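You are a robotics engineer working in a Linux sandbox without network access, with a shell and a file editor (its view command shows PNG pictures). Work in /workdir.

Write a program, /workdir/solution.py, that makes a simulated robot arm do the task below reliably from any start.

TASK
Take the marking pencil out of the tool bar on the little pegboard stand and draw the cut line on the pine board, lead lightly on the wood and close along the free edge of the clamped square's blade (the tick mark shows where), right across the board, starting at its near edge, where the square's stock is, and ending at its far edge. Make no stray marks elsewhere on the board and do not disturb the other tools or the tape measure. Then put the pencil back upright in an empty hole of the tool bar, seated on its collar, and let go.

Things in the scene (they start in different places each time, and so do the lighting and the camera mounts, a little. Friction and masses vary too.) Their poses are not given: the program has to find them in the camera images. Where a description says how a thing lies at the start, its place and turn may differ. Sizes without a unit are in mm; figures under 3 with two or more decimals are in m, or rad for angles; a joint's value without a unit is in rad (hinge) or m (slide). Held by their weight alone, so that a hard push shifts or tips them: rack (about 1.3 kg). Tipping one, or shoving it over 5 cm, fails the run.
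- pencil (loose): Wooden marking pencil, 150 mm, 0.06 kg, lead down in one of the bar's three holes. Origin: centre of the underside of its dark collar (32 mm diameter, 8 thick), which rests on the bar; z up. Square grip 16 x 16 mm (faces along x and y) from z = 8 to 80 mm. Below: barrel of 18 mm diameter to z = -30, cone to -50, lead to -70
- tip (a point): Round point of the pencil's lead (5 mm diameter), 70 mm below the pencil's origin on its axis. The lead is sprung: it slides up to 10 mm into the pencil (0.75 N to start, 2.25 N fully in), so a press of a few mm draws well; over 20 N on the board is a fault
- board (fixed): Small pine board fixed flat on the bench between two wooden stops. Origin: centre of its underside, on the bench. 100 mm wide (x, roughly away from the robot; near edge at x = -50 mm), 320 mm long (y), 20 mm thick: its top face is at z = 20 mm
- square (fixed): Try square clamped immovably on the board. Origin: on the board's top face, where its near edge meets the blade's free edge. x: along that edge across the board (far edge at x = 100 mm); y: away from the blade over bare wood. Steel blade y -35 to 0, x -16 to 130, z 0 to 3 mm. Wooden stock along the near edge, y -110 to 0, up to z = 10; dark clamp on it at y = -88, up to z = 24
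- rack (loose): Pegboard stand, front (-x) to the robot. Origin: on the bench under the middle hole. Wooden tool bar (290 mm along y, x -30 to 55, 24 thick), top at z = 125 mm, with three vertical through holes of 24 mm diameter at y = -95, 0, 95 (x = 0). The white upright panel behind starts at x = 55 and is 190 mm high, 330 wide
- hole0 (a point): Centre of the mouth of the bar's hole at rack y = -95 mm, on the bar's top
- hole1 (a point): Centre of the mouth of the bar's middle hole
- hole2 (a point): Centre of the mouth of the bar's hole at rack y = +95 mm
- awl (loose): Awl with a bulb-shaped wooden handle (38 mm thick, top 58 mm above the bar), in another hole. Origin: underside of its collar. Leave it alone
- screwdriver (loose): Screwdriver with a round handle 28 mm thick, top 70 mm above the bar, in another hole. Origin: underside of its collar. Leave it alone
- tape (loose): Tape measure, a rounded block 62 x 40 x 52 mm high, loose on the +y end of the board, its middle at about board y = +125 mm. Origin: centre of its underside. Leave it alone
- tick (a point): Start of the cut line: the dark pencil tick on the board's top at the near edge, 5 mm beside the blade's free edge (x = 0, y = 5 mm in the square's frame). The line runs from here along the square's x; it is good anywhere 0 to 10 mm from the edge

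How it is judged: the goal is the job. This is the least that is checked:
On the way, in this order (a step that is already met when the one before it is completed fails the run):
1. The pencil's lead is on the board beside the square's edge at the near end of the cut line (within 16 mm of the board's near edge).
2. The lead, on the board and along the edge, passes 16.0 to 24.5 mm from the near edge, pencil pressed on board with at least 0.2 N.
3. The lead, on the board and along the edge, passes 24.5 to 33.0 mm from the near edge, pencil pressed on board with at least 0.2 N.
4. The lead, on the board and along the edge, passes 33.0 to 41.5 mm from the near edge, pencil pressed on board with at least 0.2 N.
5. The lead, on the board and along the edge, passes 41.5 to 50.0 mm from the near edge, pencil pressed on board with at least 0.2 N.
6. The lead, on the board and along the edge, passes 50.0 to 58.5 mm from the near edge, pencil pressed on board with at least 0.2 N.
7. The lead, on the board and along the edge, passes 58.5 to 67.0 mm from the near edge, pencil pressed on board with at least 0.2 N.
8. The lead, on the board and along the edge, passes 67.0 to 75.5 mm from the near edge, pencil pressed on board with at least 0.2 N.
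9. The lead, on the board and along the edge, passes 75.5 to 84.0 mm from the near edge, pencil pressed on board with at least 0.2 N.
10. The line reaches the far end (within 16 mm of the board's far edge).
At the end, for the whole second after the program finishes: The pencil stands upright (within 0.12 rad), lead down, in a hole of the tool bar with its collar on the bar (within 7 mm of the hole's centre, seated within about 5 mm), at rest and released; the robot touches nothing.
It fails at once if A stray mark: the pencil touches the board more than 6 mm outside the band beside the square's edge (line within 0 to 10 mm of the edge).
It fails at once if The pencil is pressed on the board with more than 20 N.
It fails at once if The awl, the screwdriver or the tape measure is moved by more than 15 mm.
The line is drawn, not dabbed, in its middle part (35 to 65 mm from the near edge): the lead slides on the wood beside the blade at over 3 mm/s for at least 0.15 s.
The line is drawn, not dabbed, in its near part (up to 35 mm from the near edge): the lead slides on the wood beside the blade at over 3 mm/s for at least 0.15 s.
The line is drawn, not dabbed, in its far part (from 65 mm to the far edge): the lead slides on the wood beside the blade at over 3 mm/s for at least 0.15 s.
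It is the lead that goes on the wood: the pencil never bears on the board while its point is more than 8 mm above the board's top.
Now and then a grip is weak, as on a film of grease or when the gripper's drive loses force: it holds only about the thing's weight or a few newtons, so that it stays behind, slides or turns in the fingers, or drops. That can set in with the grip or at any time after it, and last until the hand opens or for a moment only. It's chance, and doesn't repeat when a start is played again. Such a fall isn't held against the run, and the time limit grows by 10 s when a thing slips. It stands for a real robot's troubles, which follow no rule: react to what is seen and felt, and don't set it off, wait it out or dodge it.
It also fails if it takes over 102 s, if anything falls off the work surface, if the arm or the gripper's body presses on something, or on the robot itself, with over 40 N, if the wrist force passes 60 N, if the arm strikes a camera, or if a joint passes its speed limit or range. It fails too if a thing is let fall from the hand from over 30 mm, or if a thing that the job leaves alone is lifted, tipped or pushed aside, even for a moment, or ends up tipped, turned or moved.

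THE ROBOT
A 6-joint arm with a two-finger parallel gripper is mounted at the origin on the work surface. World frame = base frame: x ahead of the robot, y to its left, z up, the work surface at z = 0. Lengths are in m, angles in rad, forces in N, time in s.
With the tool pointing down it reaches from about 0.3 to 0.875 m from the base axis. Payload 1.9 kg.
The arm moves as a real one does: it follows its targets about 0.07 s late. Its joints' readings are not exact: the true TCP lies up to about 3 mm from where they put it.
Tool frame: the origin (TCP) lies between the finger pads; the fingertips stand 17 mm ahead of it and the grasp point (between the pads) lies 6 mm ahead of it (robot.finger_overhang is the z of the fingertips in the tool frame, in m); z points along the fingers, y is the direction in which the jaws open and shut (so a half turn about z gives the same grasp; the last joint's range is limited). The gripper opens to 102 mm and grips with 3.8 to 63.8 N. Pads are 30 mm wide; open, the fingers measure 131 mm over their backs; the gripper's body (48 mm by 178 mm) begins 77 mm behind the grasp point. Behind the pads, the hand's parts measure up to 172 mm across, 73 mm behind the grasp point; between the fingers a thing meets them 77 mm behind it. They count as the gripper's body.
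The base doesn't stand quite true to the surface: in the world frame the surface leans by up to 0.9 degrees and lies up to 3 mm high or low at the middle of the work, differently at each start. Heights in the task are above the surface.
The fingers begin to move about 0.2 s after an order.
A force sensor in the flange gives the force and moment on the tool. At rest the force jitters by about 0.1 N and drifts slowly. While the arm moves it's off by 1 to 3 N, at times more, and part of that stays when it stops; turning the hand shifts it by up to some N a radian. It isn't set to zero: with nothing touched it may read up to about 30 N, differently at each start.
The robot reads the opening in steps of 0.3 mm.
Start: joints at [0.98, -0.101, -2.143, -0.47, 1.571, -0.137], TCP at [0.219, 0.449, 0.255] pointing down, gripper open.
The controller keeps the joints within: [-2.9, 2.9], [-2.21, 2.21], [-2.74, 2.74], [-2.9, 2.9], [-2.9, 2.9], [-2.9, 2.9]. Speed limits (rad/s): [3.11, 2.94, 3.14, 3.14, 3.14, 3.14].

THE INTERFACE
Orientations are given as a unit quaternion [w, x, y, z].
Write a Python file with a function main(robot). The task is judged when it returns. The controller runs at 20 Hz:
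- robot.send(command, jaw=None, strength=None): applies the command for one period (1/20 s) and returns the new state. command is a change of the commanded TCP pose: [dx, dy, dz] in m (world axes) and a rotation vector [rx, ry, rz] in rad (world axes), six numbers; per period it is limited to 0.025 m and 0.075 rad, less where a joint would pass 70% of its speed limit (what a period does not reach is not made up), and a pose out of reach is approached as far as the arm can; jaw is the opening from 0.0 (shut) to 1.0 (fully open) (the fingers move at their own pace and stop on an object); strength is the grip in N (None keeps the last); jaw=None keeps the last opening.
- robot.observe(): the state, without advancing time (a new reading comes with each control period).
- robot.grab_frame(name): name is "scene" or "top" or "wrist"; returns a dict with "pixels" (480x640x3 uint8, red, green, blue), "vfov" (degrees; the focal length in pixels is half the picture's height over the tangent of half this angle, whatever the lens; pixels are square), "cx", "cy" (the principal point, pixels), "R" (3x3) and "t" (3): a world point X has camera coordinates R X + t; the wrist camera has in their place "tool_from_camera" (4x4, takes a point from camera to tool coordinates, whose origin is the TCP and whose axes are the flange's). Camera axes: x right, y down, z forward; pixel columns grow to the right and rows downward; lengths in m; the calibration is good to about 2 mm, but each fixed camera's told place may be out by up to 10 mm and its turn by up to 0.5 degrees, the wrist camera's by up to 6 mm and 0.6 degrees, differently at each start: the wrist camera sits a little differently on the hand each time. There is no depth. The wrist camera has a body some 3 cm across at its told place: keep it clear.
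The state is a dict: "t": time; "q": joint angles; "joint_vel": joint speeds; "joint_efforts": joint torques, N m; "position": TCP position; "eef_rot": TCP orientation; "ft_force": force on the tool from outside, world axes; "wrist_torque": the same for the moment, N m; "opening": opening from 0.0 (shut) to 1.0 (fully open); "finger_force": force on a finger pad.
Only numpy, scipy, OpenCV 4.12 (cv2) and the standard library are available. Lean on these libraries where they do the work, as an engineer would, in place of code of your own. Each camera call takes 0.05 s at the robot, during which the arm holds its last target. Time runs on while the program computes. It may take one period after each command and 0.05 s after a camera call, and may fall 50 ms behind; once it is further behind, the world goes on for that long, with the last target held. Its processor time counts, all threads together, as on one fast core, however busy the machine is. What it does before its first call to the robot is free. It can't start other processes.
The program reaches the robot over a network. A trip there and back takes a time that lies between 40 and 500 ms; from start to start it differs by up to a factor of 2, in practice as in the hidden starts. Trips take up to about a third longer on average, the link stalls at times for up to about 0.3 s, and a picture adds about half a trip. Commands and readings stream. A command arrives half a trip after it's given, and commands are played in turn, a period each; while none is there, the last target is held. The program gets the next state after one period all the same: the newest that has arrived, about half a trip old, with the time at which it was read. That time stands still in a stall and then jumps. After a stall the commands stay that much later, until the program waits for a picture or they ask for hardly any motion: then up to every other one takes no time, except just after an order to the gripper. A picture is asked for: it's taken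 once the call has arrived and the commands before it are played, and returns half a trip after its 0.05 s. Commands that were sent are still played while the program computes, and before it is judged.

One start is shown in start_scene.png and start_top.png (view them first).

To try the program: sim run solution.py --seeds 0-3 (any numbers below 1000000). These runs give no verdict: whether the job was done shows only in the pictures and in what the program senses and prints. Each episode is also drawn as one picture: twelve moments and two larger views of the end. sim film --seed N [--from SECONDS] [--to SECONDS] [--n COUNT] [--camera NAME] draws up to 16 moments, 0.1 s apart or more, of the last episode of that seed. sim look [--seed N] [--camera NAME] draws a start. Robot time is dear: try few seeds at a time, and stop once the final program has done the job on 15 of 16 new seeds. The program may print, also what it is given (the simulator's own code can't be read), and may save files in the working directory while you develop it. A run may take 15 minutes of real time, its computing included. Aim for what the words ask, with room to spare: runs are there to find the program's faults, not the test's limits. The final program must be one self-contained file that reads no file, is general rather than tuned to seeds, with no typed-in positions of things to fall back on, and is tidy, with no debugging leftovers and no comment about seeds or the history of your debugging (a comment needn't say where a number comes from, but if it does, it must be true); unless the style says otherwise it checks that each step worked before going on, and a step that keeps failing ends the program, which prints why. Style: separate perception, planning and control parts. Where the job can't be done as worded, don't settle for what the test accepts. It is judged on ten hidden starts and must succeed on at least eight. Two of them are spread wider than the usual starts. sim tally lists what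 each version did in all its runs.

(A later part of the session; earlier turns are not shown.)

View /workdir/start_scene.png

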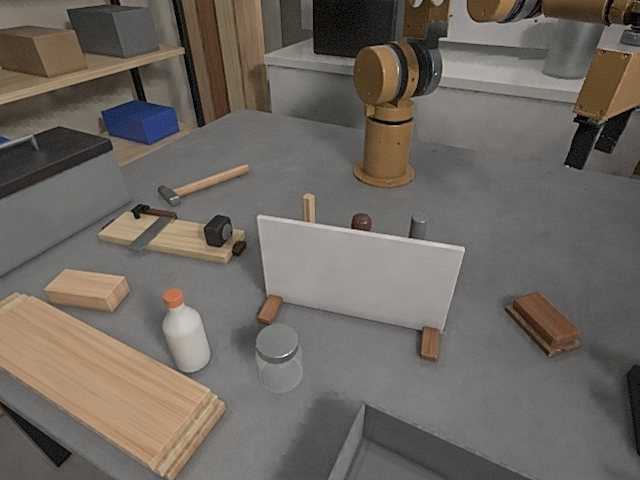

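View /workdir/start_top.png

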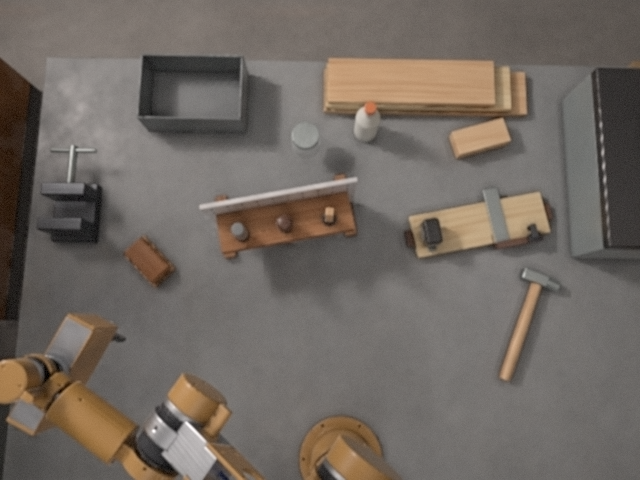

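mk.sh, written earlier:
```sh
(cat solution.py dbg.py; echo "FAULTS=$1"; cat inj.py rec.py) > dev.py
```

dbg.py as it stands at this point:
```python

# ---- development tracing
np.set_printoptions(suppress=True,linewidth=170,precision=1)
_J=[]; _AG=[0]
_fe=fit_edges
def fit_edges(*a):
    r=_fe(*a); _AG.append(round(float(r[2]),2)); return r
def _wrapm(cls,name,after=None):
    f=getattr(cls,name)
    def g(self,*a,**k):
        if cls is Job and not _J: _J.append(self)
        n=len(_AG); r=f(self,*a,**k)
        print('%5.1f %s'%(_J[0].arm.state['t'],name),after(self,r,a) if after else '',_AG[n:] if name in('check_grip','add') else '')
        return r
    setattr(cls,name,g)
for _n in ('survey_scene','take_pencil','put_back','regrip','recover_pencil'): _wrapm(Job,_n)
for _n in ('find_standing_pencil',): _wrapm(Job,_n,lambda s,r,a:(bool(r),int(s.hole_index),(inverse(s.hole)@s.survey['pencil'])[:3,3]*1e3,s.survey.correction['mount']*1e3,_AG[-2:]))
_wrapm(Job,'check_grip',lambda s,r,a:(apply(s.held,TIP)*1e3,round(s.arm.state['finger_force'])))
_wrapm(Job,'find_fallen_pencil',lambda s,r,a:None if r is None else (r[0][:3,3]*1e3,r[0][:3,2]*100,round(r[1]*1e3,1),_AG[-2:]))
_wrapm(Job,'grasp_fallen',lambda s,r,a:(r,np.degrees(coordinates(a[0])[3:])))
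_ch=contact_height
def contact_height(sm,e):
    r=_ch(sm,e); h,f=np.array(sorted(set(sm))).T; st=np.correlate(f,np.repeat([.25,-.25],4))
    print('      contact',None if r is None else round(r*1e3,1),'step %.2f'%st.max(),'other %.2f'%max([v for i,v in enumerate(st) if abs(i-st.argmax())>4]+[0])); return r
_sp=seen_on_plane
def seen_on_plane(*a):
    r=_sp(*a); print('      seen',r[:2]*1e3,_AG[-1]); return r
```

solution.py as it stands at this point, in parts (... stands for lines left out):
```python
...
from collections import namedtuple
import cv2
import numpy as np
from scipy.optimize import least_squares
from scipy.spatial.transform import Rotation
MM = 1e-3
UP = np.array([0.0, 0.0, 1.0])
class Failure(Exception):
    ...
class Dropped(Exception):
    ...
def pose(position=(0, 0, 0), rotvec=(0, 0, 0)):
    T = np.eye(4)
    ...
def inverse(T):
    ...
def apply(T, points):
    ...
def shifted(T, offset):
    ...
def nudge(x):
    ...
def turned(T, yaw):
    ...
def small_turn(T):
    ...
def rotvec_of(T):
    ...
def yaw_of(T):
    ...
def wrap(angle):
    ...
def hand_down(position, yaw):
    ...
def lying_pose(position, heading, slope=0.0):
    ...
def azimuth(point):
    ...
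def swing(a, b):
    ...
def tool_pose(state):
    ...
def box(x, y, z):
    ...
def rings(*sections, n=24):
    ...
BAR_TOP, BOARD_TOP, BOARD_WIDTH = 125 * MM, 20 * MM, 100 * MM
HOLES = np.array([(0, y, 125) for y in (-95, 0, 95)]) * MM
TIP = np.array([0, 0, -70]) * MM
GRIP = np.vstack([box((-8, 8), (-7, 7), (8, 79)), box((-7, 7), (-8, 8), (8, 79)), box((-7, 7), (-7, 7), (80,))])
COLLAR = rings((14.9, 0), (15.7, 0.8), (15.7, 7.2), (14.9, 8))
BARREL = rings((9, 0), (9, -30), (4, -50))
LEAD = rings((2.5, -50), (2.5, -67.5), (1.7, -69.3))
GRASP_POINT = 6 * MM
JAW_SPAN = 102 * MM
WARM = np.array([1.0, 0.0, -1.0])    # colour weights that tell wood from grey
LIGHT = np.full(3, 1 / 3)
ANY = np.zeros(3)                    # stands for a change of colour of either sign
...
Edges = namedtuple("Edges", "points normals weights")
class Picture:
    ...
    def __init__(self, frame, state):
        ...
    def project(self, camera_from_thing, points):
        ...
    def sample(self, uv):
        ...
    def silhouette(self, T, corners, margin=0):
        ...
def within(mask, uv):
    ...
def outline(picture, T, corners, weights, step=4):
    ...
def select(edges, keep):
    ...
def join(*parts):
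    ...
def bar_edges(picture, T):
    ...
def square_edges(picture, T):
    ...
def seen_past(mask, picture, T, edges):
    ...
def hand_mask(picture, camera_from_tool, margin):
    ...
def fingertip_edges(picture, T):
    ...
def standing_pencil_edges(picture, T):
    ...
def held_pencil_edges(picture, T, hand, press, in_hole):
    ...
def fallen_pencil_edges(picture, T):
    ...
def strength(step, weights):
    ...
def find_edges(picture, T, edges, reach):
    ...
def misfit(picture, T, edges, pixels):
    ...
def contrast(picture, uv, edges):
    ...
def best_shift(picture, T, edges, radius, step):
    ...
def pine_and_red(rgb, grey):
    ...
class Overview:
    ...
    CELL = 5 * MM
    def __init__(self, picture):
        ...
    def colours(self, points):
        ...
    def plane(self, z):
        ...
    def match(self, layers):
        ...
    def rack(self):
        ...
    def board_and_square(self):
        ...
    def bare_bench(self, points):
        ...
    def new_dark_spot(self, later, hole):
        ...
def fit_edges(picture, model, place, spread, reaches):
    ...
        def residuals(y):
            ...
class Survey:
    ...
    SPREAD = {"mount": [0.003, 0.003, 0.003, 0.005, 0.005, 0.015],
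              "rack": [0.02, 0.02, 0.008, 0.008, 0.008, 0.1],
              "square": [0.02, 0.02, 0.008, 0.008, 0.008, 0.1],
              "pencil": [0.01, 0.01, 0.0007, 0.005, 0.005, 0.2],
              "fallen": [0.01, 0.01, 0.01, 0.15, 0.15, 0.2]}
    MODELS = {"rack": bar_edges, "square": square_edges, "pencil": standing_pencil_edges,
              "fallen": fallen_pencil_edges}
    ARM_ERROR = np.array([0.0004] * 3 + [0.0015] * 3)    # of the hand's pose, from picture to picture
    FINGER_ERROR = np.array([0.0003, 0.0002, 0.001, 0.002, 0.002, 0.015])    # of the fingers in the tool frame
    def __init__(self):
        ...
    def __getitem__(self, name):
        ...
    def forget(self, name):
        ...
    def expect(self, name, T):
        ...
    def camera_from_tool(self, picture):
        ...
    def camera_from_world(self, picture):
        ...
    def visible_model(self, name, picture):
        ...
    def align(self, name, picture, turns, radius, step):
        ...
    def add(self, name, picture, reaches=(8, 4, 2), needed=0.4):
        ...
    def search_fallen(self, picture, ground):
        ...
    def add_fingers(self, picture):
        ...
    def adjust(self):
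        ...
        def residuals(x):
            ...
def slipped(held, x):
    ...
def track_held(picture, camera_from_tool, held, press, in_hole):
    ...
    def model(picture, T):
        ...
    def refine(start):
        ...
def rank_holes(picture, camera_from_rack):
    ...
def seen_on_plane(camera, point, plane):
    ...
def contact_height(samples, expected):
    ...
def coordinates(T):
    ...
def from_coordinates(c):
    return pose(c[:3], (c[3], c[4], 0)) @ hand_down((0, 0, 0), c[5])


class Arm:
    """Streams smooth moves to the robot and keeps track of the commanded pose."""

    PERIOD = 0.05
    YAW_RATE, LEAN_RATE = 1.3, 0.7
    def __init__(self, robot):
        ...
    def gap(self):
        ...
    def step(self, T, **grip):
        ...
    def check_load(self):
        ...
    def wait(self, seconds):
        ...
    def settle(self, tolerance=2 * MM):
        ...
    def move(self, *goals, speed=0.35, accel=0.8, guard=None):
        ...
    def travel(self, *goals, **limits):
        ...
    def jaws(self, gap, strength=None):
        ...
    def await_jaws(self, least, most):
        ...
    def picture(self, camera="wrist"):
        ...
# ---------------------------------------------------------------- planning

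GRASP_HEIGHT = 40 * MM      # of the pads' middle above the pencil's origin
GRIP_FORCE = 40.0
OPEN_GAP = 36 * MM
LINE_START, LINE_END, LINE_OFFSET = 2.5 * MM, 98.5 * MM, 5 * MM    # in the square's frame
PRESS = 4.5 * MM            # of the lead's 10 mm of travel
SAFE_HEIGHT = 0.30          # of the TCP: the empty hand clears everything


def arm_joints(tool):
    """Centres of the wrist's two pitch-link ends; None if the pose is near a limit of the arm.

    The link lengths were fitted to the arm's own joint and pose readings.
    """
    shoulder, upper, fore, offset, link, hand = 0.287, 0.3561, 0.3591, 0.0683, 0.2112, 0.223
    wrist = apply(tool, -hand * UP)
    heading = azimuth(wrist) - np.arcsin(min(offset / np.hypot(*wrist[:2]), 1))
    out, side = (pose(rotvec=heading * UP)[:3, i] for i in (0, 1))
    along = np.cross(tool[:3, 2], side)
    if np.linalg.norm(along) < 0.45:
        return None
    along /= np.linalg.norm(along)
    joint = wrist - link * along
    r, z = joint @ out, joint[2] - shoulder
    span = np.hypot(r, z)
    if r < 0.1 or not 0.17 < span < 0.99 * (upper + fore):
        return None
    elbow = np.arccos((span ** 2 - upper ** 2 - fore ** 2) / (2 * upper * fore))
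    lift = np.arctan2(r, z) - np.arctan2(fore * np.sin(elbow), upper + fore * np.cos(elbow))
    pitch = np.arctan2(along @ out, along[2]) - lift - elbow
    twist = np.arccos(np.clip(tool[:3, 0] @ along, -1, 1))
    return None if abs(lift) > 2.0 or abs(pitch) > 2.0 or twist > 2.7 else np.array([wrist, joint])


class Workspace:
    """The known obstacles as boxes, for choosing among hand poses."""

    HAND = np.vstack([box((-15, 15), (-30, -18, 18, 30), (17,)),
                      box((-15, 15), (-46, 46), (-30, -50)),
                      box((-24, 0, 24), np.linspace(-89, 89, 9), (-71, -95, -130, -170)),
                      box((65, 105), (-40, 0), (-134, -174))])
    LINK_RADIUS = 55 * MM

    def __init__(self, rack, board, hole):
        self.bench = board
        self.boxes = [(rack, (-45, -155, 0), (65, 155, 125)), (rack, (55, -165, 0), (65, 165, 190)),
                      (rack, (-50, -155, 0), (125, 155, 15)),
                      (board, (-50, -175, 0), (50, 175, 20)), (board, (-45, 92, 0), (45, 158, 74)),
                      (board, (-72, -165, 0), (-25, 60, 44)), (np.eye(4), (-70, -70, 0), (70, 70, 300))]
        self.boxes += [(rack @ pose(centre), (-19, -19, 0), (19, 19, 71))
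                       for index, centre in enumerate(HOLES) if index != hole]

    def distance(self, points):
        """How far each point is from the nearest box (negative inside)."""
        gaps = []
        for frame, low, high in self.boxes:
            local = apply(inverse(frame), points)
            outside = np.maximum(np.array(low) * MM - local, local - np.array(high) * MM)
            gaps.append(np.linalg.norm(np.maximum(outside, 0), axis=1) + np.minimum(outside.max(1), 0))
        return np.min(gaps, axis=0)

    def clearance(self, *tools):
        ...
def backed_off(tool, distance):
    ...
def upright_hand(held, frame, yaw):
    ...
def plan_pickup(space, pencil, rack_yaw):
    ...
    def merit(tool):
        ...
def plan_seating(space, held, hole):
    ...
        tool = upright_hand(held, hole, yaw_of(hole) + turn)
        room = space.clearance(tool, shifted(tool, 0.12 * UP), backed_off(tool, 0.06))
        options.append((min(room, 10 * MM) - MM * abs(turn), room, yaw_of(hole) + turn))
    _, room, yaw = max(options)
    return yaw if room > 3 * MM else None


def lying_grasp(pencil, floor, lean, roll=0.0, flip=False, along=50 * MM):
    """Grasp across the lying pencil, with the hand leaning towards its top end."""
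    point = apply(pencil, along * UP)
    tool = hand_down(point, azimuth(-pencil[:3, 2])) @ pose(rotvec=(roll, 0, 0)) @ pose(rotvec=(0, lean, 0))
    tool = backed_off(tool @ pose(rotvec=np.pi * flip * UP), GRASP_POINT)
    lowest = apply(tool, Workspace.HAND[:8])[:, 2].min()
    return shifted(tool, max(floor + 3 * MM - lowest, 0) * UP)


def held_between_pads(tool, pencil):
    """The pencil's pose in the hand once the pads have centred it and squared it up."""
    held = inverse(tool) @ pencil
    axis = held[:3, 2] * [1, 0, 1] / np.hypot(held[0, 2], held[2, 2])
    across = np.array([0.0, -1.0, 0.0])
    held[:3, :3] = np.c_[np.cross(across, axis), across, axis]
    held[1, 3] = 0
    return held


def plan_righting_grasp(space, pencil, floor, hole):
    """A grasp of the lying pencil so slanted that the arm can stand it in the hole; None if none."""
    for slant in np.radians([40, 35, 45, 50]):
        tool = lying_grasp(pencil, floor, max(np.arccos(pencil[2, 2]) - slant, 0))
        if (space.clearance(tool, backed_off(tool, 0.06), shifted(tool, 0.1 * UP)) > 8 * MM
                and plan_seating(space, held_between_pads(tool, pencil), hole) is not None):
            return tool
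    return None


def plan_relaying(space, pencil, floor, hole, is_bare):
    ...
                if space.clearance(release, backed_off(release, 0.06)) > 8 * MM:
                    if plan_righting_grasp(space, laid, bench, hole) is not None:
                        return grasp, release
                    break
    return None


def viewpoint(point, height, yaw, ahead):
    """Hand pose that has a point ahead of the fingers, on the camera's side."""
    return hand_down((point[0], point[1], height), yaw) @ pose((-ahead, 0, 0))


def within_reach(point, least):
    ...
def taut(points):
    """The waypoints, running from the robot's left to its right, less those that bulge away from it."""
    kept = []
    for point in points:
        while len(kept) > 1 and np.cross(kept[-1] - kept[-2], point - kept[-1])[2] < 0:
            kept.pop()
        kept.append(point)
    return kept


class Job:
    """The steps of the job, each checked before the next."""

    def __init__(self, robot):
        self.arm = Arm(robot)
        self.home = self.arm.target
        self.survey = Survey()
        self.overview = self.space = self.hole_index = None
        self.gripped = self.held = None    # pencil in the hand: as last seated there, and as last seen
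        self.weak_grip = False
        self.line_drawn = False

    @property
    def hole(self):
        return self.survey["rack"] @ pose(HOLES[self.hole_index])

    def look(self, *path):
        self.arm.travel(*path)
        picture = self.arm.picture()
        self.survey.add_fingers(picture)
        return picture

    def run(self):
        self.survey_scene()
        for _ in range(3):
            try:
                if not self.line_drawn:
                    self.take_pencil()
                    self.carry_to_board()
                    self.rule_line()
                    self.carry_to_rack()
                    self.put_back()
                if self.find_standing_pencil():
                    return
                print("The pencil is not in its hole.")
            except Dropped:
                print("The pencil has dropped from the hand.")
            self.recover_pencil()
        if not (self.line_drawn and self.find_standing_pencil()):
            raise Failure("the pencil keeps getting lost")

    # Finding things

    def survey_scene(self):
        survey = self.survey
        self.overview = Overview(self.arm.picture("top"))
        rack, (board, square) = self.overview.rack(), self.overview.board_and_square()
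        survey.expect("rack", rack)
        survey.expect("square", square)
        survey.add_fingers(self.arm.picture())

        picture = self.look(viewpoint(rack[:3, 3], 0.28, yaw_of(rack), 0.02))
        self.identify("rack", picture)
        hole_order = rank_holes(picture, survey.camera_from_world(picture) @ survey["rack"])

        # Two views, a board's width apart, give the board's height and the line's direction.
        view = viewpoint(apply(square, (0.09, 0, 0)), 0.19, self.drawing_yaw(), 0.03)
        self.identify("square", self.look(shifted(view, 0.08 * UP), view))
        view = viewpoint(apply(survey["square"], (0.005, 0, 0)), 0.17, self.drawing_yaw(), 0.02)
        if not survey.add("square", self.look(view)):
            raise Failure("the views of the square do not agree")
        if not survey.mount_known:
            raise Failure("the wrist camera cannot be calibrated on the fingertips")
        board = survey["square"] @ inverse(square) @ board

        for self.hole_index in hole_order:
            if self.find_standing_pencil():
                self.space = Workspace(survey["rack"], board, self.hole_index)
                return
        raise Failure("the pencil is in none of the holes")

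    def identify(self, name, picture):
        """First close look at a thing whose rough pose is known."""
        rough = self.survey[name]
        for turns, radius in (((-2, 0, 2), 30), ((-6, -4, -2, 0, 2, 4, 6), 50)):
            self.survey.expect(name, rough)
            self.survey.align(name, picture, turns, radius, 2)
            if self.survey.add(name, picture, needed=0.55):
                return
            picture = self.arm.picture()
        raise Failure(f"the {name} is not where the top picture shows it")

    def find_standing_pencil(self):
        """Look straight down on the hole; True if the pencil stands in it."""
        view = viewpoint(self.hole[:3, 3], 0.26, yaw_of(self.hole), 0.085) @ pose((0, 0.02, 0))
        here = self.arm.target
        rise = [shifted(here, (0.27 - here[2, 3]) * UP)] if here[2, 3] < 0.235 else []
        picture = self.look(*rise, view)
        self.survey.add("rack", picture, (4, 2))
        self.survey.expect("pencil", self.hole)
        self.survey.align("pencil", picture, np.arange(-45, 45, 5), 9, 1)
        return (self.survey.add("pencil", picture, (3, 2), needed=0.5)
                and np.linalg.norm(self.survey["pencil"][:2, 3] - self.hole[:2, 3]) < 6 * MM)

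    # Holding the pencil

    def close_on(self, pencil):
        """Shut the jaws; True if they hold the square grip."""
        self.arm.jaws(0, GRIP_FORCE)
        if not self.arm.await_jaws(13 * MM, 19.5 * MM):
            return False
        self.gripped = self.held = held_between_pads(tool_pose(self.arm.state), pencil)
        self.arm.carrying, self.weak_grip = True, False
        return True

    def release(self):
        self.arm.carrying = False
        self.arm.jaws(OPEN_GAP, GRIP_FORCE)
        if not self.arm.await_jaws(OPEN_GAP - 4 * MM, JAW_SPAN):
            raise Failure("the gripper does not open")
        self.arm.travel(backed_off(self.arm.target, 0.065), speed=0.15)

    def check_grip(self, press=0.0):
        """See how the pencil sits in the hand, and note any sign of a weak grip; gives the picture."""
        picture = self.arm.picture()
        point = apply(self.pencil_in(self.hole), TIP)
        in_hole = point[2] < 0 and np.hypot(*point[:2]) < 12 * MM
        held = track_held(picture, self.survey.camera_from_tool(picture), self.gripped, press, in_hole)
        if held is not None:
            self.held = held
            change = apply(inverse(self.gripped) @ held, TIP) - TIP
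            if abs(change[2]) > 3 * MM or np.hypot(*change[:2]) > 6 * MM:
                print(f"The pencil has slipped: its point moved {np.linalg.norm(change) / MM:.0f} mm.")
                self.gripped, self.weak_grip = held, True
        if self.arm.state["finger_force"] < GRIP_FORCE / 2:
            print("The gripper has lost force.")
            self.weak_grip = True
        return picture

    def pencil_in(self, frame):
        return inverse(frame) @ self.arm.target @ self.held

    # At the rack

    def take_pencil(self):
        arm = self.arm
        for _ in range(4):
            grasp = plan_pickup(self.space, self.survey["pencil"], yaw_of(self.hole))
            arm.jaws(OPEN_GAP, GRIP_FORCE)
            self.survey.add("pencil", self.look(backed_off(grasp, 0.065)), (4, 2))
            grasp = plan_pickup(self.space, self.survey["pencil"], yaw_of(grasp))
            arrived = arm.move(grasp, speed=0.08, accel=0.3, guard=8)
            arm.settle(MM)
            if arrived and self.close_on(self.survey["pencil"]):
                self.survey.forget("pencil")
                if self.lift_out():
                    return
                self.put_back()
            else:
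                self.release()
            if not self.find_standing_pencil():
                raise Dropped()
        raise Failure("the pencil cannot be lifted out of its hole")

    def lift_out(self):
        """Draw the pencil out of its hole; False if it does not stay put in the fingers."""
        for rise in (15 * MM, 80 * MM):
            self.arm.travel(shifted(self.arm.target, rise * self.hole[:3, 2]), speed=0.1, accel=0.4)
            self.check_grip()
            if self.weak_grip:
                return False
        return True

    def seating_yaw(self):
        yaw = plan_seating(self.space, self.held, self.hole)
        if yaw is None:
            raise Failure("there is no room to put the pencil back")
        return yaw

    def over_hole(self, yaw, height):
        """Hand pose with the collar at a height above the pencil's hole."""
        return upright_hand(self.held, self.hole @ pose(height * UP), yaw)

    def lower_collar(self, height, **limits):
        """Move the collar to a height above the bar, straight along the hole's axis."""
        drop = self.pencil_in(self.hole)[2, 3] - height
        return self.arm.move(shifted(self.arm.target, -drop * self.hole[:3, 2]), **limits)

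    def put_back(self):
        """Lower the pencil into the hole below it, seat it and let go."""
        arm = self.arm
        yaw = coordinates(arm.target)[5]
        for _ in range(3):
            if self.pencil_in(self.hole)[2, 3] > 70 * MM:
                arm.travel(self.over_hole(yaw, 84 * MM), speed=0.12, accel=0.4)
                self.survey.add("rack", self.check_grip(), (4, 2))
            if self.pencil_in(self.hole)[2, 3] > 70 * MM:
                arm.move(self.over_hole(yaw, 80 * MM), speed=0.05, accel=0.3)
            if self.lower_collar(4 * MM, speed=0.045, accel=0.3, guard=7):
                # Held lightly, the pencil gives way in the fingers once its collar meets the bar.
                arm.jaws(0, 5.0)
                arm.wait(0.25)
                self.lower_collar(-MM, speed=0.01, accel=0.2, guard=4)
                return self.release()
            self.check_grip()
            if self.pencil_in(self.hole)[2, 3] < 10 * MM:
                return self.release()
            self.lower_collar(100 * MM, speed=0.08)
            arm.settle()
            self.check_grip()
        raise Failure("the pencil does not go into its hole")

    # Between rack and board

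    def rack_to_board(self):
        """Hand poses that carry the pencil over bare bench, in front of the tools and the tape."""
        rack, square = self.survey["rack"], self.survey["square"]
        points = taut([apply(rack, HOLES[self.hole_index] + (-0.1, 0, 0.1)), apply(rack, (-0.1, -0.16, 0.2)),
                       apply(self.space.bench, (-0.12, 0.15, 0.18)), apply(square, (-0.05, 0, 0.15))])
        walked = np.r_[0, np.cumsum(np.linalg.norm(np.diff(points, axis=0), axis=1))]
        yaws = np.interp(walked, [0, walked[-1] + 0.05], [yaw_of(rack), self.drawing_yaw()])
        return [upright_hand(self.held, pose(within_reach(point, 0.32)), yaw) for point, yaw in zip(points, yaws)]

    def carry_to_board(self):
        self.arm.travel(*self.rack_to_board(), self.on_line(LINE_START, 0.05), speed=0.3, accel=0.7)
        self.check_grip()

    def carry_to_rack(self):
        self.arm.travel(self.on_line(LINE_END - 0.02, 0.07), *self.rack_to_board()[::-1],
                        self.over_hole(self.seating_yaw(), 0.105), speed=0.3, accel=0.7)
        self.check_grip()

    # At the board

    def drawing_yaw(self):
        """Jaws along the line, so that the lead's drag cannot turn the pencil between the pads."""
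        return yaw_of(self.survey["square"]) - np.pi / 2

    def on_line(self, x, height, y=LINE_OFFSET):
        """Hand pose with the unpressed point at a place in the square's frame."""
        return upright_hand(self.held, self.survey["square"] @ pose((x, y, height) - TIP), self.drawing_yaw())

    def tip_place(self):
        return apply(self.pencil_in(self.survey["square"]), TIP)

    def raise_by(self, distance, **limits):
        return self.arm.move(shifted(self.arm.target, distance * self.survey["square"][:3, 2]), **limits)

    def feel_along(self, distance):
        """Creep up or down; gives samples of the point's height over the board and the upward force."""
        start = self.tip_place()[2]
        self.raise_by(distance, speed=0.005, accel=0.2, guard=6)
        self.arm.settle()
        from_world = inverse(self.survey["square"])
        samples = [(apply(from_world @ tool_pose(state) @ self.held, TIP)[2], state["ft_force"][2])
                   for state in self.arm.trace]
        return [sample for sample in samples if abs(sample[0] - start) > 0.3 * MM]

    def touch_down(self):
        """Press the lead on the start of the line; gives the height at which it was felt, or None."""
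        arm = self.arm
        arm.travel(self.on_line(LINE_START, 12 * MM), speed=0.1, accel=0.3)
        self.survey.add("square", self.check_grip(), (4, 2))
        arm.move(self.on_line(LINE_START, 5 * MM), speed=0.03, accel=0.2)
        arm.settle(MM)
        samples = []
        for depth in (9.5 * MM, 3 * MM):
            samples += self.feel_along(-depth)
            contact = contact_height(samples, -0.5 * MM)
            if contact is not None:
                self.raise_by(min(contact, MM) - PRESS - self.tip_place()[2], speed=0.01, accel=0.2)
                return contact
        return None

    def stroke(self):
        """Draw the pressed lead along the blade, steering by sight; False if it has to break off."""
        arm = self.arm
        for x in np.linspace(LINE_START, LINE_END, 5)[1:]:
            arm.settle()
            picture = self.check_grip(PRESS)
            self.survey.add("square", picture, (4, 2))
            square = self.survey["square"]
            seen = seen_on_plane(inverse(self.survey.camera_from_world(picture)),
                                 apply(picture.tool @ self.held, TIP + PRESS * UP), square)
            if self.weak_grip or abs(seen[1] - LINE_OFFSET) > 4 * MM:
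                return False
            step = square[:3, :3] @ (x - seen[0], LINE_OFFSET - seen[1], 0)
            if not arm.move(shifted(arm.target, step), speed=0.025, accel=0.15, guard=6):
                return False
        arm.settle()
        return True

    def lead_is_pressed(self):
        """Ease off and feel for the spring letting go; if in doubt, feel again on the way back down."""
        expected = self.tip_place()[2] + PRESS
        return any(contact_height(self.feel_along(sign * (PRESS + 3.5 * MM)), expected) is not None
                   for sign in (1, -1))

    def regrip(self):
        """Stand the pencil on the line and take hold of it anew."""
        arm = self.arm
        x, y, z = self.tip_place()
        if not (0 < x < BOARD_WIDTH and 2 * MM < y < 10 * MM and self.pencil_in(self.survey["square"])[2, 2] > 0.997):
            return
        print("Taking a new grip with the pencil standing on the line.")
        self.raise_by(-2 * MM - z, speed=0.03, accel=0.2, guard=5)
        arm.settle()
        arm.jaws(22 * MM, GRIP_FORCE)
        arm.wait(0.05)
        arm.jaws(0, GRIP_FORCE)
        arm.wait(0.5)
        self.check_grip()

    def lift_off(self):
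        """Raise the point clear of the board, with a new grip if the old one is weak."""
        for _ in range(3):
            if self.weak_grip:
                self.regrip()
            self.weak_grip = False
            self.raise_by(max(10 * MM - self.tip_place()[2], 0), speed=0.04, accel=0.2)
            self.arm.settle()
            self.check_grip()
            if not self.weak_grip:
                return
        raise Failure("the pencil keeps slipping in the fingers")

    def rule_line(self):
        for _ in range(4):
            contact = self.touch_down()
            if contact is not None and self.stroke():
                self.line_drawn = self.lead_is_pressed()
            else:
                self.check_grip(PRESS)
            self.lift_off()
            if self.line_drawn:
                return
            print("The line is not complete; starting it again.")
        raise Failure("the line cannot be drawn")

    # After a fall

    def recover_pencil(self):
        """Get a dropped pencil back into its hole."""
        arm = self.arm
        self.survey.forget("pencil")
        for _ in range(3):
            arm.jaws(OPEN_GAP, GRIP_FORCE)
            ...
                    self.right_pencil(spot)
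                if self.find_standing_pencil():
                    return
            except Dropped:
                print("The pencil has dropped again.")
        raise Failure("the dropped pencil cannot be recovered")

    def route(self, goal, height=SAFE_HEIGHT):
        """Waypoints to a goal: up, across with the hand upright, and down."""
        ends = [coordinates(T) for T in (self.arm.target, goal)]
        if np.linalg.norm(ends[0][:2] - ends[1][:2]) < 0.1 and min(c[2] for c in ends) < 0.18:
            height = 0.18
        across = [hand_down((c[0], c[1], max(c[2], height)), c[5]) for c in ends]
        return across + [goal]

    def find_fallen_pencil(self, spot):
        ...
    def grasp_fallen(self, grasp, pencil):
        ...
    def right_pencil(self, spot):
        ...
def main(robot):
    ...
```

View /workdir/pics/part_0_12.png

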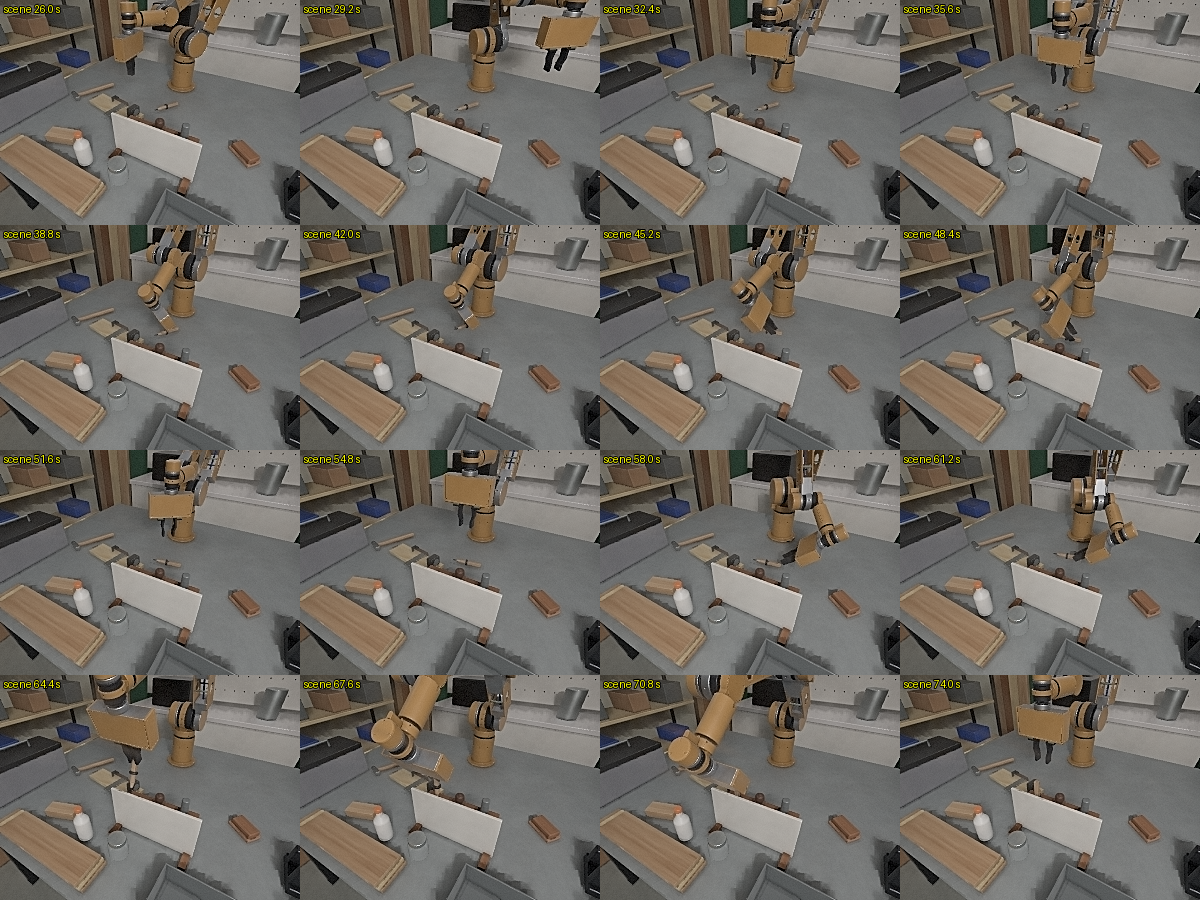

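```bash
cd /workdir; python3 - <<'E'
s=open('solution.py').read()
def rep(a,b):
    global s
    assert s.count(a)==1,(s.count(a),a); s=s.replace(a,b)
def sect(a,b,new):
    global s
    i=s.index(a); j=s.index(b,i); s=s[:i]+new+s[j:]
rep("YAW_RATE, LEAN_RATE = 1.3, 0.7","YAW_RATE, LEAN_RATE = 1.4, 0.8")
rep('''    def __init__(self, rack, board, hole):
        self.bench = board''','''    def __init__(self, rack, board, square, hole):
        self.bench = board''')
rep('''                      (board, (-72, -165, 0), (-25, 60, 44)), (np.eye(4), (-70, -70, 0), (70, 70, 300))]''',
'''                      (square, (-18, -110, -20), (0, 0, 10)), (square, (-22, -100, -20), (25, -76, 24)),
                      (np.eye(4), (-70, -70, 0), (70, 70, 300))]''')
rep('Workspace(survey["rack"], board, self.hole_index)','Workspace(survey["rack"], board, survey["square"], self.hole_index)')
rep('''    def distance(self, points):''','''    def ground(self, point):
        """The point of the bench, or of the board, under a point."""
        x, y, _ = apply(inverse(self.bench), point)
        on_board = abs(x) < BOARD_WIDTH / 2 and abs(y) < 0.16
        return apply(self.bench, (x, y, (BOARD_TOP + 2 * MM) * on_board))

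    def distance(self, points):''')
sect('def lying_grasp','def held_between_pads','''def lying_grasp(space, pencil, lean, roll=0.0, flip=False, along=50 * MM):
    """Grasp across the lying pencil, with the hand leaning towards its top end."""
    point = apply(pencil, along * UP)
    tool = hand_down(point, azimuth(-pencil[:3, 2])) @ pose(rotvec=(roll, 0, 0)) @ pose(rotvec=(0, lean, 0))
    tool = backed_off(tool @ pose(rotvec=np.pi * flip * UP), GRASP_POINT)
    lowest = apply(tool, Workspace.FINGERTIPS)[:, 2].min()
    return shifted(tool, max(space.ground(point)[2] + 3 * MM - lowest, 0) * UP)


''')
rep('''    HAND = np.vstack([box((-15, 15), (-30, -18, 18, 30), (17,)),
''','''    FINGERTIPS = box((-14, 14), (-28, -18, 18, 28), (17,))
    HAND = np.vstack([FINGERTIPS,
''')
sect('def plan_righting_grasp','def viewpoint','''def plan_righting_grasp(space, pencil, hole):
    """A grasp of the lying pencil so slanted that the arm can stand it in the hole; None if none."""
    for slant in np.radians([40, 35, 45, 50]):
        tool = lying_grasp(space, pencil, max(np.arccos(pencil[2, 2]) - slant, 0))
        if (space.clearance(tool, backed_off(tool, 0.06), shifted(tool, 0.1 * UP)) > 4 * MM
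                and plan_seating(space, held_between_pads(tool, pencil), hole) is not None):
            return tool
    return None


def plan_relaying(space, pencil, hole, is_bare):
    """A steep grasp of the lying pencil and where to lay it so that it can be righted; None if none."""
    grasps = [lying_grasp(space, pencil, np.radians(lean), np.radians(roll), flip, along * MM)
              for along in (30, 60, -20) for roll in (0, 20, -20, 35, -35) for lean in (0, 20, -20, 35, -35)
              for flip in (False, True)]
    grasps = [tool for tool in grasps if space.clearance(tool, backed_off(tool, 0.06)) > 4 * MM]
    grasps.sort(key=lambda tool: round(np.arccos(-tool[2, 2]), 1))
    spots = [space.ground((r * np.cos(a), r * np.sin(a), 0))
             for r in (0.38, 0.42, 0.34) for a in np.arange(-0.9, 0.91, 0.15)]
    spots.sort(key=lambda spot: np.linalg.norm(spot[:2] - pencil[:2, 3]))
    heading, footprint = azimuth(-pencil[:3, 2]), box((-30, 0, 30), (0,), np.arange(-90, 101, 10))
    for spot in spots:
        options = azimuth(spot) + np.radians([90, -90, 110, -110])
        for new_heading in sorted(options, key=lambda option: abs(wrap(option - heading))):
            laid = lying_pose(spot + 16 * MM * UP, new_heading)
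            points = apply(laid, footprint)
            if space.distance(points).min() < 10 * MM or not is_bare(points):
                continue
            if plan_righting_grasp(space, laid, hole) is None:
                continue
            level = lying_pose(pencil[:3, 3], heading, np.arcsin(pencil[2, 2]))
            for grasp in grasps[:12]:
                release = shifted(laid @ inverse(level) @ grasp, 3 * MM * UP)
                if (space.clearance(release, backed_off(release, 0.06)) > 8 * MM
                        and apply(release, Workspace.HAND)[:, 2].min() > spot[2] + 2 * MM):
                    return grasp, release
    return None


def plan_route(space, start, goal, held=None):
    """Waypoints to a goal, as low as leaves room for the hand and for the pencil it may hold."""
    ends = [coordinates(start), coordinates(goal)]
    for height in (0.11, 0.2, SAFE_HEIGHT):
        raised = [np.r_[c[:2], max(c[2], height), c[3:]] for c in ends]
        tools = [from_coordinates(c) for c in np.linspace(*raised, 16)]
        room = space.clearance(*tools)
        if held is not None:
            axis = np.vstack([apply(tool @ held, box((0,), (0,), (-70, -30, 0, 40, 80))) for tool in tools])
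            room = min(room, space.distance(axis).min() - 16 * MM, axis[:, 2].min() - 16 * MM)
        if room > 15 * MM:
            return [tools[0], tools[-1], goal]
    return [hand_down((c[0], c[1], SAFE_HEIGHT), c[5]) for c in ends] + [goal]


''')
rep("SAFE_HEIGHT = 0.30          # of the TCP: the empty hand clears everything","SAFE_HEIGHT = 0.32          # of the TCP: the hand clears everything")
rep('''        self.line_drawn = False
''','''        self.line_reached = LINE_START
        self.line_drawn = False
''')
sect('    def close_on(self','    def release(self','''    def grip_is_firm(self):
        firm = self.arm.state["finger_force"] > GRIP_FORCE / 2
        if not firm:
            print("The gripper has lost force.")
        return firm

    def take_hold(self, grasp, pencil, standing):
        """Go in, close on the pencil and lift it a little, renewing a weak grip; False if that fails."""
        arm = self.arm
        for _ in range(6):
            if not arm.move(grasp, speed=0.08, accel=0.3, guard=8):
                break
            arm.settle(MM)
            arm.jaws(0, GRIP_FORCE)
            # A lying pencil may be caught across the corners of its grip.
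            if not arm.await_jaws(13 * MM, (19 if standing else 24) * MM):
                break
            self.gripped = self.held = held_between_pads(tool_pose(arm.state), pencil)
            arm.carrying, self.weak_grip = True, False
            if self.grip_is_firm():
                arm.travel(shifted(grasp, 15 * MM * UP), speed=0.1, accel=0.4)
                self.check_grip()
                if not self.weak_grip or (not standing and self.grip_is_firm()):
                    return True
                risen = np.clip((arm.target @ self.held)[2, 3] - pencil[2, 3] - MM, 0, 15 * MM)
                arm.move(shifted(arm.target, -risen * UP), speed=0.04, accel=0.3, guard=6)
            self.open_jaws()
        self.release()
        return False

    def open_jaws(self):
        self.arm.carrying = False
        self.arm.jaws(OPEN_GAP, GRIP_FORCE)
        if not self.arm.await_jaws(OPEN_GAP - 4 * MM, JAW_SPAN):
            raise Failure("the gripper does not open")

''')
sect('    def release(self','    def check_grip','''    def release(self):
        self.open_jaws()
        self.arm.travel(backed_off(self.arm.target, 0.065), speed=0.15)

''')
rep('''        if self.arm.state["finger_force"] < GRIP_FORCE / 2:
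            print("The gripper has lost force.")
            self.weak_grip = True
''','''        if not self.grip_is_firm():
            self.weak_grip = True
''')
sect('    def take_pencil(self','    def seating_yaw','''    def take_pencil(self):
        arm, survey = self.arm, self.survey
        for _ in range(4):
            grasp = plan_pickup(self.space, survey["pencil"], yaw_of(self.hole))
            arm.jaws(OPEN_GAP, GRIP_FORCE)
            survey.add("pencil", self.look(backed_off(grasp, 0.065)), (4, 2))
            grasp = plan_pickup(self.space, survey["pencil"], yaw_of(grasp))
            survey.forget("pencil")
            if self.take_hold(grasp, survey["pencil"], standing=True):
                self.lower_collar(95 * MM, speed=0.12, accel=0.4)
                arm.settle()
                self.check_grip()
                if not self.weak_grip:
                    return
                self.put_back()
            if not self.find_standing_pencil():
                raise Dropped()
        raise Failure("the pencil cannot be lifted out of its hole")

''')
s=s.replace('lower_collar','move_collar')
rep('self.on_line(LINE_START, 0.05), speed','self.on_line(self.line_reached, 0.05), speed')
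sect('    def touch_down(self','    def lead_is_pressed','''    def touch_down(self):
        """Press the lead on the line where drawing is to go on; False if the board is not felt."""
        arm = self.arm
        arm.travel(self.on_line(self.line_reached, 12 * MM), speed=0.1, accel=0.3)
        self.survey.add("square", self.check_grip(), (4, 2))
        if self.weak_grip:
            return False
        arm.move(self.on_line(self.line_reached, 5 * MM), speed=0.03, accel=0.2)
        arm.settle(MM)
        samples = []
        for depth in (9.5 * MM, 3 * MM):
            samples += self.feel_along(-depth)
            contact = contact_height(samples, -0.5 * MM)
            if contact is not None:
                self.raise_by(min(contact, 2 * MM) - PRESS - self.tip_place()[2], speed=0.01, accel=0.2)
                return True
        print("The board was not felt where it should be.")
        return False

    def stroke(self):
        """Draw the pressed lead along the blade, steering by sight; False if it has to break off."""
        arm = self.arm
        stops = [x for x in np.linspace(LINE_START, LINE_END, 5) if x > self.line_reached - MM]
        for x, next_x in zip(stops, stops[1:] + [None]):
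            arm.settle()
            picture = self.check_grip(PRESS)
            self.survey.add("square", picture, (4, 2))
            square = self.survey["square"]
            seen = seen_on_plane(inverse(self.survey.camera_from_world(picture)),
                                 apply(picture.tool @ self.held, TIP + PRESS * UP), square)
            if self.weak_grip or np.hypot(seen[0] - x, seen[1] - LINE_OFFSET) > 4 * MM:
                return False
            if next_x is None:
                return True
            self.line_reached = x
            step = square[:3, :3] @ (next_x - seen[0], LINE_OFFSET - seen[1], 0)
            if not arm.move(shifted(arm.target, step), speed=0.025, accel=0.15, guard=6):
                return False

''')
sect('    def regrip(self','    # After a fall','''    def regrip(self):
        """Stand the pencil on the line and take hold of it anew."""
        arm = self.arm
        x, y, z = self.tip_place()
        if z > 4 * MM:
            arm.move(self.on_line(np.clip(x, 3 * MM, 97 * MM), z), speed=0.05, accel=0.3)
        elif not (0 < x < BOARD_WIDTH and 2 * MM < y < 10 * MM
                  and self.pencil_in(self.survey["square"])[2, 2] > np.cos(0.06)):
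            return
        print("Taking a new grip with the pencil standing on the line.")
        self.raise_by(-1.5 * MM - z, speed=0.03, accel=0.2, guard=5)
        arm.settle(MM)
        arm.jaws(22 * MM, GRIP_FORCE)
        arm.wait(0.05)
        arm.jaws(0, GRIP_FORCE)
        arm.wait(0.5)
        self.check_grip()
        self.gripped = self.held

    def lift_off(self):
        """Raise the point clear of the board, with a new grip if the old one is weak."""
        for _ in range(6):
            if self.weak_grip:
                self.regrip()
            self.weak_grip = False
            self.raise_by(max(10 * MM - self.tip_place()[2], 0), speed=0.04, accel=0.2)
            self.arm.settle()
            self.check_grip()
            if not self.weak_grip:
                return
        raise Failure("the pencil keeps slipping in the fingers")

    def rule_line(self):
        for _ in range(6):
            if self.touch_down() and self.stroke():
                self.line_drawn = self.lead_is_pressed()
                self.line_reached = LINE_START
            self.lift_off()
            if self.line_drawn:
                return
            print(f"Going on with the line from {self.line_reached / MM:.0f} mm.")
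        raise Failure("the line cannot be drawn")

''')
sect('    def route(self','def main','''    def route(self, goal):
        return plan_route(self.space, self.arm.target, goal, self.held if self.arm.carrying else None)

    def find_fallen_pencil(self, spot):
        """Pose of the pencil lying near a spot; None if it is not seen."""
        survey, ground = self.survey, self.space.ground(spot)
        view = viewpoint(ground, 0.18, azimuth(ground), 0.04)
        view[:3, 3] = within_reach(view[:3, 3], 0.34)
        while self.space.clearance(view) < 30 * MM and view[2, 3] < SAFE_HEIGHT:
            view = shifted(view, 25 * MM * UP)
        if not survey.search_fallen(self.look(*self.route(view)), ground):
            return None
        if abs(survey["fallen"][2, 2]) > 0.2 or survey["fallen"][2, 3] > ground[2] + 20 * MM:
            survey.add("fallen", self.look(shifted(view, 0.07 * view[:3, 0])), needed=0.3)
        survey.forget("fallen")
        return survey["fallen"]

    def relay_pencil(self, pencil):
        """Lay the fallen pencil where it can be righted; gives its new pose, or None if not seen."""
        arm, survey = self.arm, self.survey
        plan = plan_relaying(self.space, pencil, self.hole, self.overview.bare_bench)
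        if plan is None:
            raise Failure("the dropped pencil lies where the hand cannot take it")
        grasp, release = plan
        arm.travel(*self.route(backed_off(grasp, 0.05)))
        if self.take_hold(grasp, pencil, standing=False):
            arm.move(*self.route(shifted(release, 0.025 * UP)))
            arm.move(release, speed=0.05, accel=0.3, guard=6)
            arm.settle()
            pencil = arm.target @ self.held
            self.release()
            pencil = lying_pose(self.space.ground(pencil[:3, 3]) + 16 * MM * UP, azimuth(-pencil[:3, 2]))
            grasp = plan_righting_grasp(self.space, pencil, self.hole)
            if grasp is not None:
                picture = self.look(*self.route(backed_off(grasp, 0.09)))
                survey.expect("fallen", pencil)
                survey.align("fallen", picture, np.arange(-12, 13, 2), 30, 2)
                if survey.add("fallen", picture, (6, 4, 2), needed=0.55):
                    survey.forget("fallen")
                    return survey["fallen"]
        return self.find_fallen_pencil(pencil[:3, 3])

    def right_pencil(self, spot):
        """Pick up the pencil lying near a spot and stand it in its hole."""
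        arm = self.arm
        pencil = self.find_fallen_pencil(spot)
        for _ in range(4):
            if pencil is None:
                return
            arm.jaws(OPEN_GAP, GRIP_FORCE)
            grasp = plan_righting_grasp(self.space, pencil, self.hole)
            if grasp is None:
                pencil = self.relay_pencil(pencil)
                continue
            arm.travel(*self.route(backed_off(grasp, 0.05)))
            if self.take_hold(grasp, pencil, standing=False):
                arm.travel(*self.route(self.over_hole(self.seating_yaw(), 0.11)))
                self.check_grip()
                return self.put_back()
            pencil = self.find_fallen_pencil(pencil[:3, 3])


''')
rep('''    for height in (0.11, 0.2, SAFE_HEIGHT):
        raised = [np.r_[c[:2], max(c[2], height), c[3:]] for c in ends]
''','''    if np.linalg.norm(ends[1][:3] - ends[0][:3]) < 0.06 and abs(ends[1][3:] - ends[0][3:]).max() < 0.25:
        return [goal]
    for height in (0.11, 0.2, SAFE_HEIGHT):
        raised = [np.r_[c[:2], max(c[2], height), c[3:]] for c in ends]
''')
open('solution.py','w').write(s)
d=open('dbg.py').read()
d=d.replace("(r[0][:3,3]*1e3,r[0][:3,2]*100,round(r[1]*1e3,1),_AG[-2:]))","(r[:3,3]*1e3,r[:3,2]*100,_AG[-2:]))\n_wrapm(Job,'relay_pencil',lambda s,r,a:None if r is None else (r[:3,3]*1e3,r[:3,2]*100,_AG[-2:]))").replace("'grasp_fallen'","'take_hold'").replace("_AG[n:] if name in('check_grip','add') else ''","max(_AG[n:]) if name=='check_grip' else ''")
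open('dbg.py','w').write(d)
E
sh mk.sh "[('carry_to_board',1,18,'drop')]"; sim run dev.py --seeds 11; sh mk.sh "[('carry_to_board',1,48,'slide'),('carry_to_rack',1,25,'drop')]"; sim run dev.py --seeds 13
```

```text
seed 11: ran (78.43 s, 2.42 s of it while the program computed)
  peaks (forces smoothed over 0.04 s; joint_speed as a share of its limit): {'wrist_N': 8.95, 'joint_speed': 0.53}
  printed:
      9.2 find_standing_pencil (True, 2, array([0.3, 0.5, 0. ]), array([ 3.1, -1.4, -1.6,  3. ,  0.1,  5.4]), [1.0, 0.77]) 
      9.2 survey_scene  
     13.4 check_grip (array([ -0.1,   1.1, 117.5]), 40) 0.8
     13.4 take_hold (True, array([-0. ,  0. , -7.9])) 
     15.0 check_grip (array([ -0.2,   0.7, 117.4]), 40) 0.69
     15.0 take_pencil  
       INJECT 15.9083 0.2941176470588235
       INJECT 16.3083 0.0
    The pencil has dropped from the hand.
     23.9 find_fallen_pencil (array([366.7,  30. ,  10.1]), array([-20.3, -97.9,   2.2]), [0.91, 0.92]) 
     30.3 check_grip (array([ 74.5,   2.3, 101.5]), 40) 0.79
     30.3 take_hold (True, array([47.7, -9.9, 78.3])) 
     34.3 check_grip (array([ 74.6,   2.3, 101.6]), 40) 0.79
     35.4 check_grip (array([ 73.8,   2.4, 102.3]), 40) 0.77
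     40.2 put_back  
     42.4 find_standing_pencil (True, 2, array([1. , 0.3, 0. ]), array([ 3.2, -1.3, -2.7,  4.5,  1.1,  6.2]), [1.0, 0.85]) 
     42.4 recover_pencil  
     46.7 check_grip (array([ -0. ,   0.7, 117.2]), 40) 0.84
     46.7 take_hold (True, array([ -0. ,   0. , -17.8])) 
     48.3 check_grip (array([ -0. ,   0.5, 117.8]), 40) 0.65
     48.3 take_pencil  
     51.8 check_grip (array([ -0. ,   0.5, 116. ]), 40) 0.74
     53.2 check_grip (array([ -0. ,   0.5, 115.7]), 40) 0.79
          contact 0.1 step 0.73 other 0.60
     56.3 check_grip (array([  0.3,   0.4, 116. ]), 40) 0.79
          seen [2.4 4.8] 1.0
     58.0 check_grip (array([  0.1,   0.5, 115.5]), 40) 0.71
          seen [26.3  5.3] 1.0
     59.6 check_grip (array([  0. ,   0.5, 115.3]), 40) 0.73
          seen [50.5  5.2] 1.0
     61.3 check_grip (array([  0. ,   0.5, 115.3]), 40) 0.74
          seen [74.4  5. ] 1.0
     62.9 check_grip (array([  0. ,   0.4, 115.4]), 40) 0.8
          seen [98.8  5. ] 1.0
          contact 1.9 step 0.92 other 0.29
     65.6 check_grip (array([  0.1,   0.4, 115.4]), 40) 0.76
     69.6 check_grip (array([ -0.3,   0.6, 116.7]), 40) 0.71
     70.6 check_grip (array([ -0.2,   0.5, 117. ]), 40) 0.77
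     75.4 put_back  
     76.9 find_standing_pencil (True, 2, array([0.2, 0.1, 0.1]), array([ 3.2, -1.3, -2.7,  5.5,  0.9,  5.7]), [1.0, 0.79]) 
    Done: the line is drawn and the pencil is back in its hole.
    saved data/r_15196652774.pkl
seed 11 drawn, picture: /workdir/pics/film_14_11.png
1 run
seed 13: ran (52.72 s, 6.13 s of it while the program computed)
  peaks (forces smoothed over 0.04 s; joint_speed as a share of its limit): {'wrist_N': 1.32, 'joint_speed': 0.33}
  printed:
      9.7 find_standing_pencil (True, 1, array([-0. , -0.2, -0.2]), array([-1.8, -2.6,  2.1,  0.7,  1.6,  5.5]), [1.0, 0.85]) 
      9.7 survey_scene  
     14.1 check_grip (array([ -1.9,   0.1, 117.2]), 40) 0.76
     14.1 take_hold (True, array([-0. , -0. ,  8.6])) 
     15.7 check_grip (array([ -2.1,   0.7, 116.9]), 40) 0.65
     15.7 take_pencil  
       INJECT 18.1167 0.1715686274509804
       INJECT 18.1667 0.0
    The pencil has slipped: its point moved 17 mm.
     18.6 check_grip (array([ -1.6,   0.6, 133.3]), 40) 0.73
     19.9 check_grip (array([ -1.8,   0.6, 133.1]), 40) 0.76
    Taking a new grip with the pencil standing on the line.
     22.0 check_grip (array([ -1.8,   1. , 131.2]), 40) 0.74
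     22.0 regrip  
     23.0 check_grip (array([ -1.9,   1.1, 131.5]), 40) 0.74
    Going on with the line from 2 mm.
     23.9 check_grip (array([ -1.8,   1. , 131.2]), 40) 0.72
          contact 1.2 step 0.96 other 0.57
     27.0 check_grip (array([ -1.8,   0.6, 131.7]), 40) 0.72
          seen [2.6 5.5] 1.0
     28.6 check_grip (array([ -1.8,   0.7, 131.8]), 40) 0.7
          seen [26.5  4.9] 1.0
     30.3 check_grip (array([ -1.8,   0.7, 131.9]), 40) 0.72
          seen [50.4  4.9] 1.0
     32.0 check_grip (array([ -1.8,   0.7, 132.1]), 40) 0.73
          seen [74.4  4.9] 1.0
     33.7 check_grip (array([ -1.6,   0.7, 131.4]), 40) 0.73
          seen [98.6  5. ] 1.0
          contact 0.3 step 0.93 other 0.32
     36.2 check_grip (array([ -2. ,   0.7, 130.9]), 40) 0.73
       INJECT 37.575 0.2941176470588235
       INJECT 37.975 0.0
    The pencil has dropped from the hand.
     40.9 find_standing_pencil (False, 1, array([-0.9, -3.4, -0. ]), array([-1.8, -2.6,  2.2,  2.3,  0.4,  4.7]), [1.0, 0.24]) 
     47.4 find_fallen_pencil (array([427.1,  37.1,  17.3]), array([29.6, 95.5, -0.7]), [0.81, 0.73]) 
    Stopped: the dropped pencil lies where the hand cannot take it.
    saved data/r_15251982056.pkl
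seed 13 drawn, picture: /workdir/pics/film_15_13.png
1 run
```

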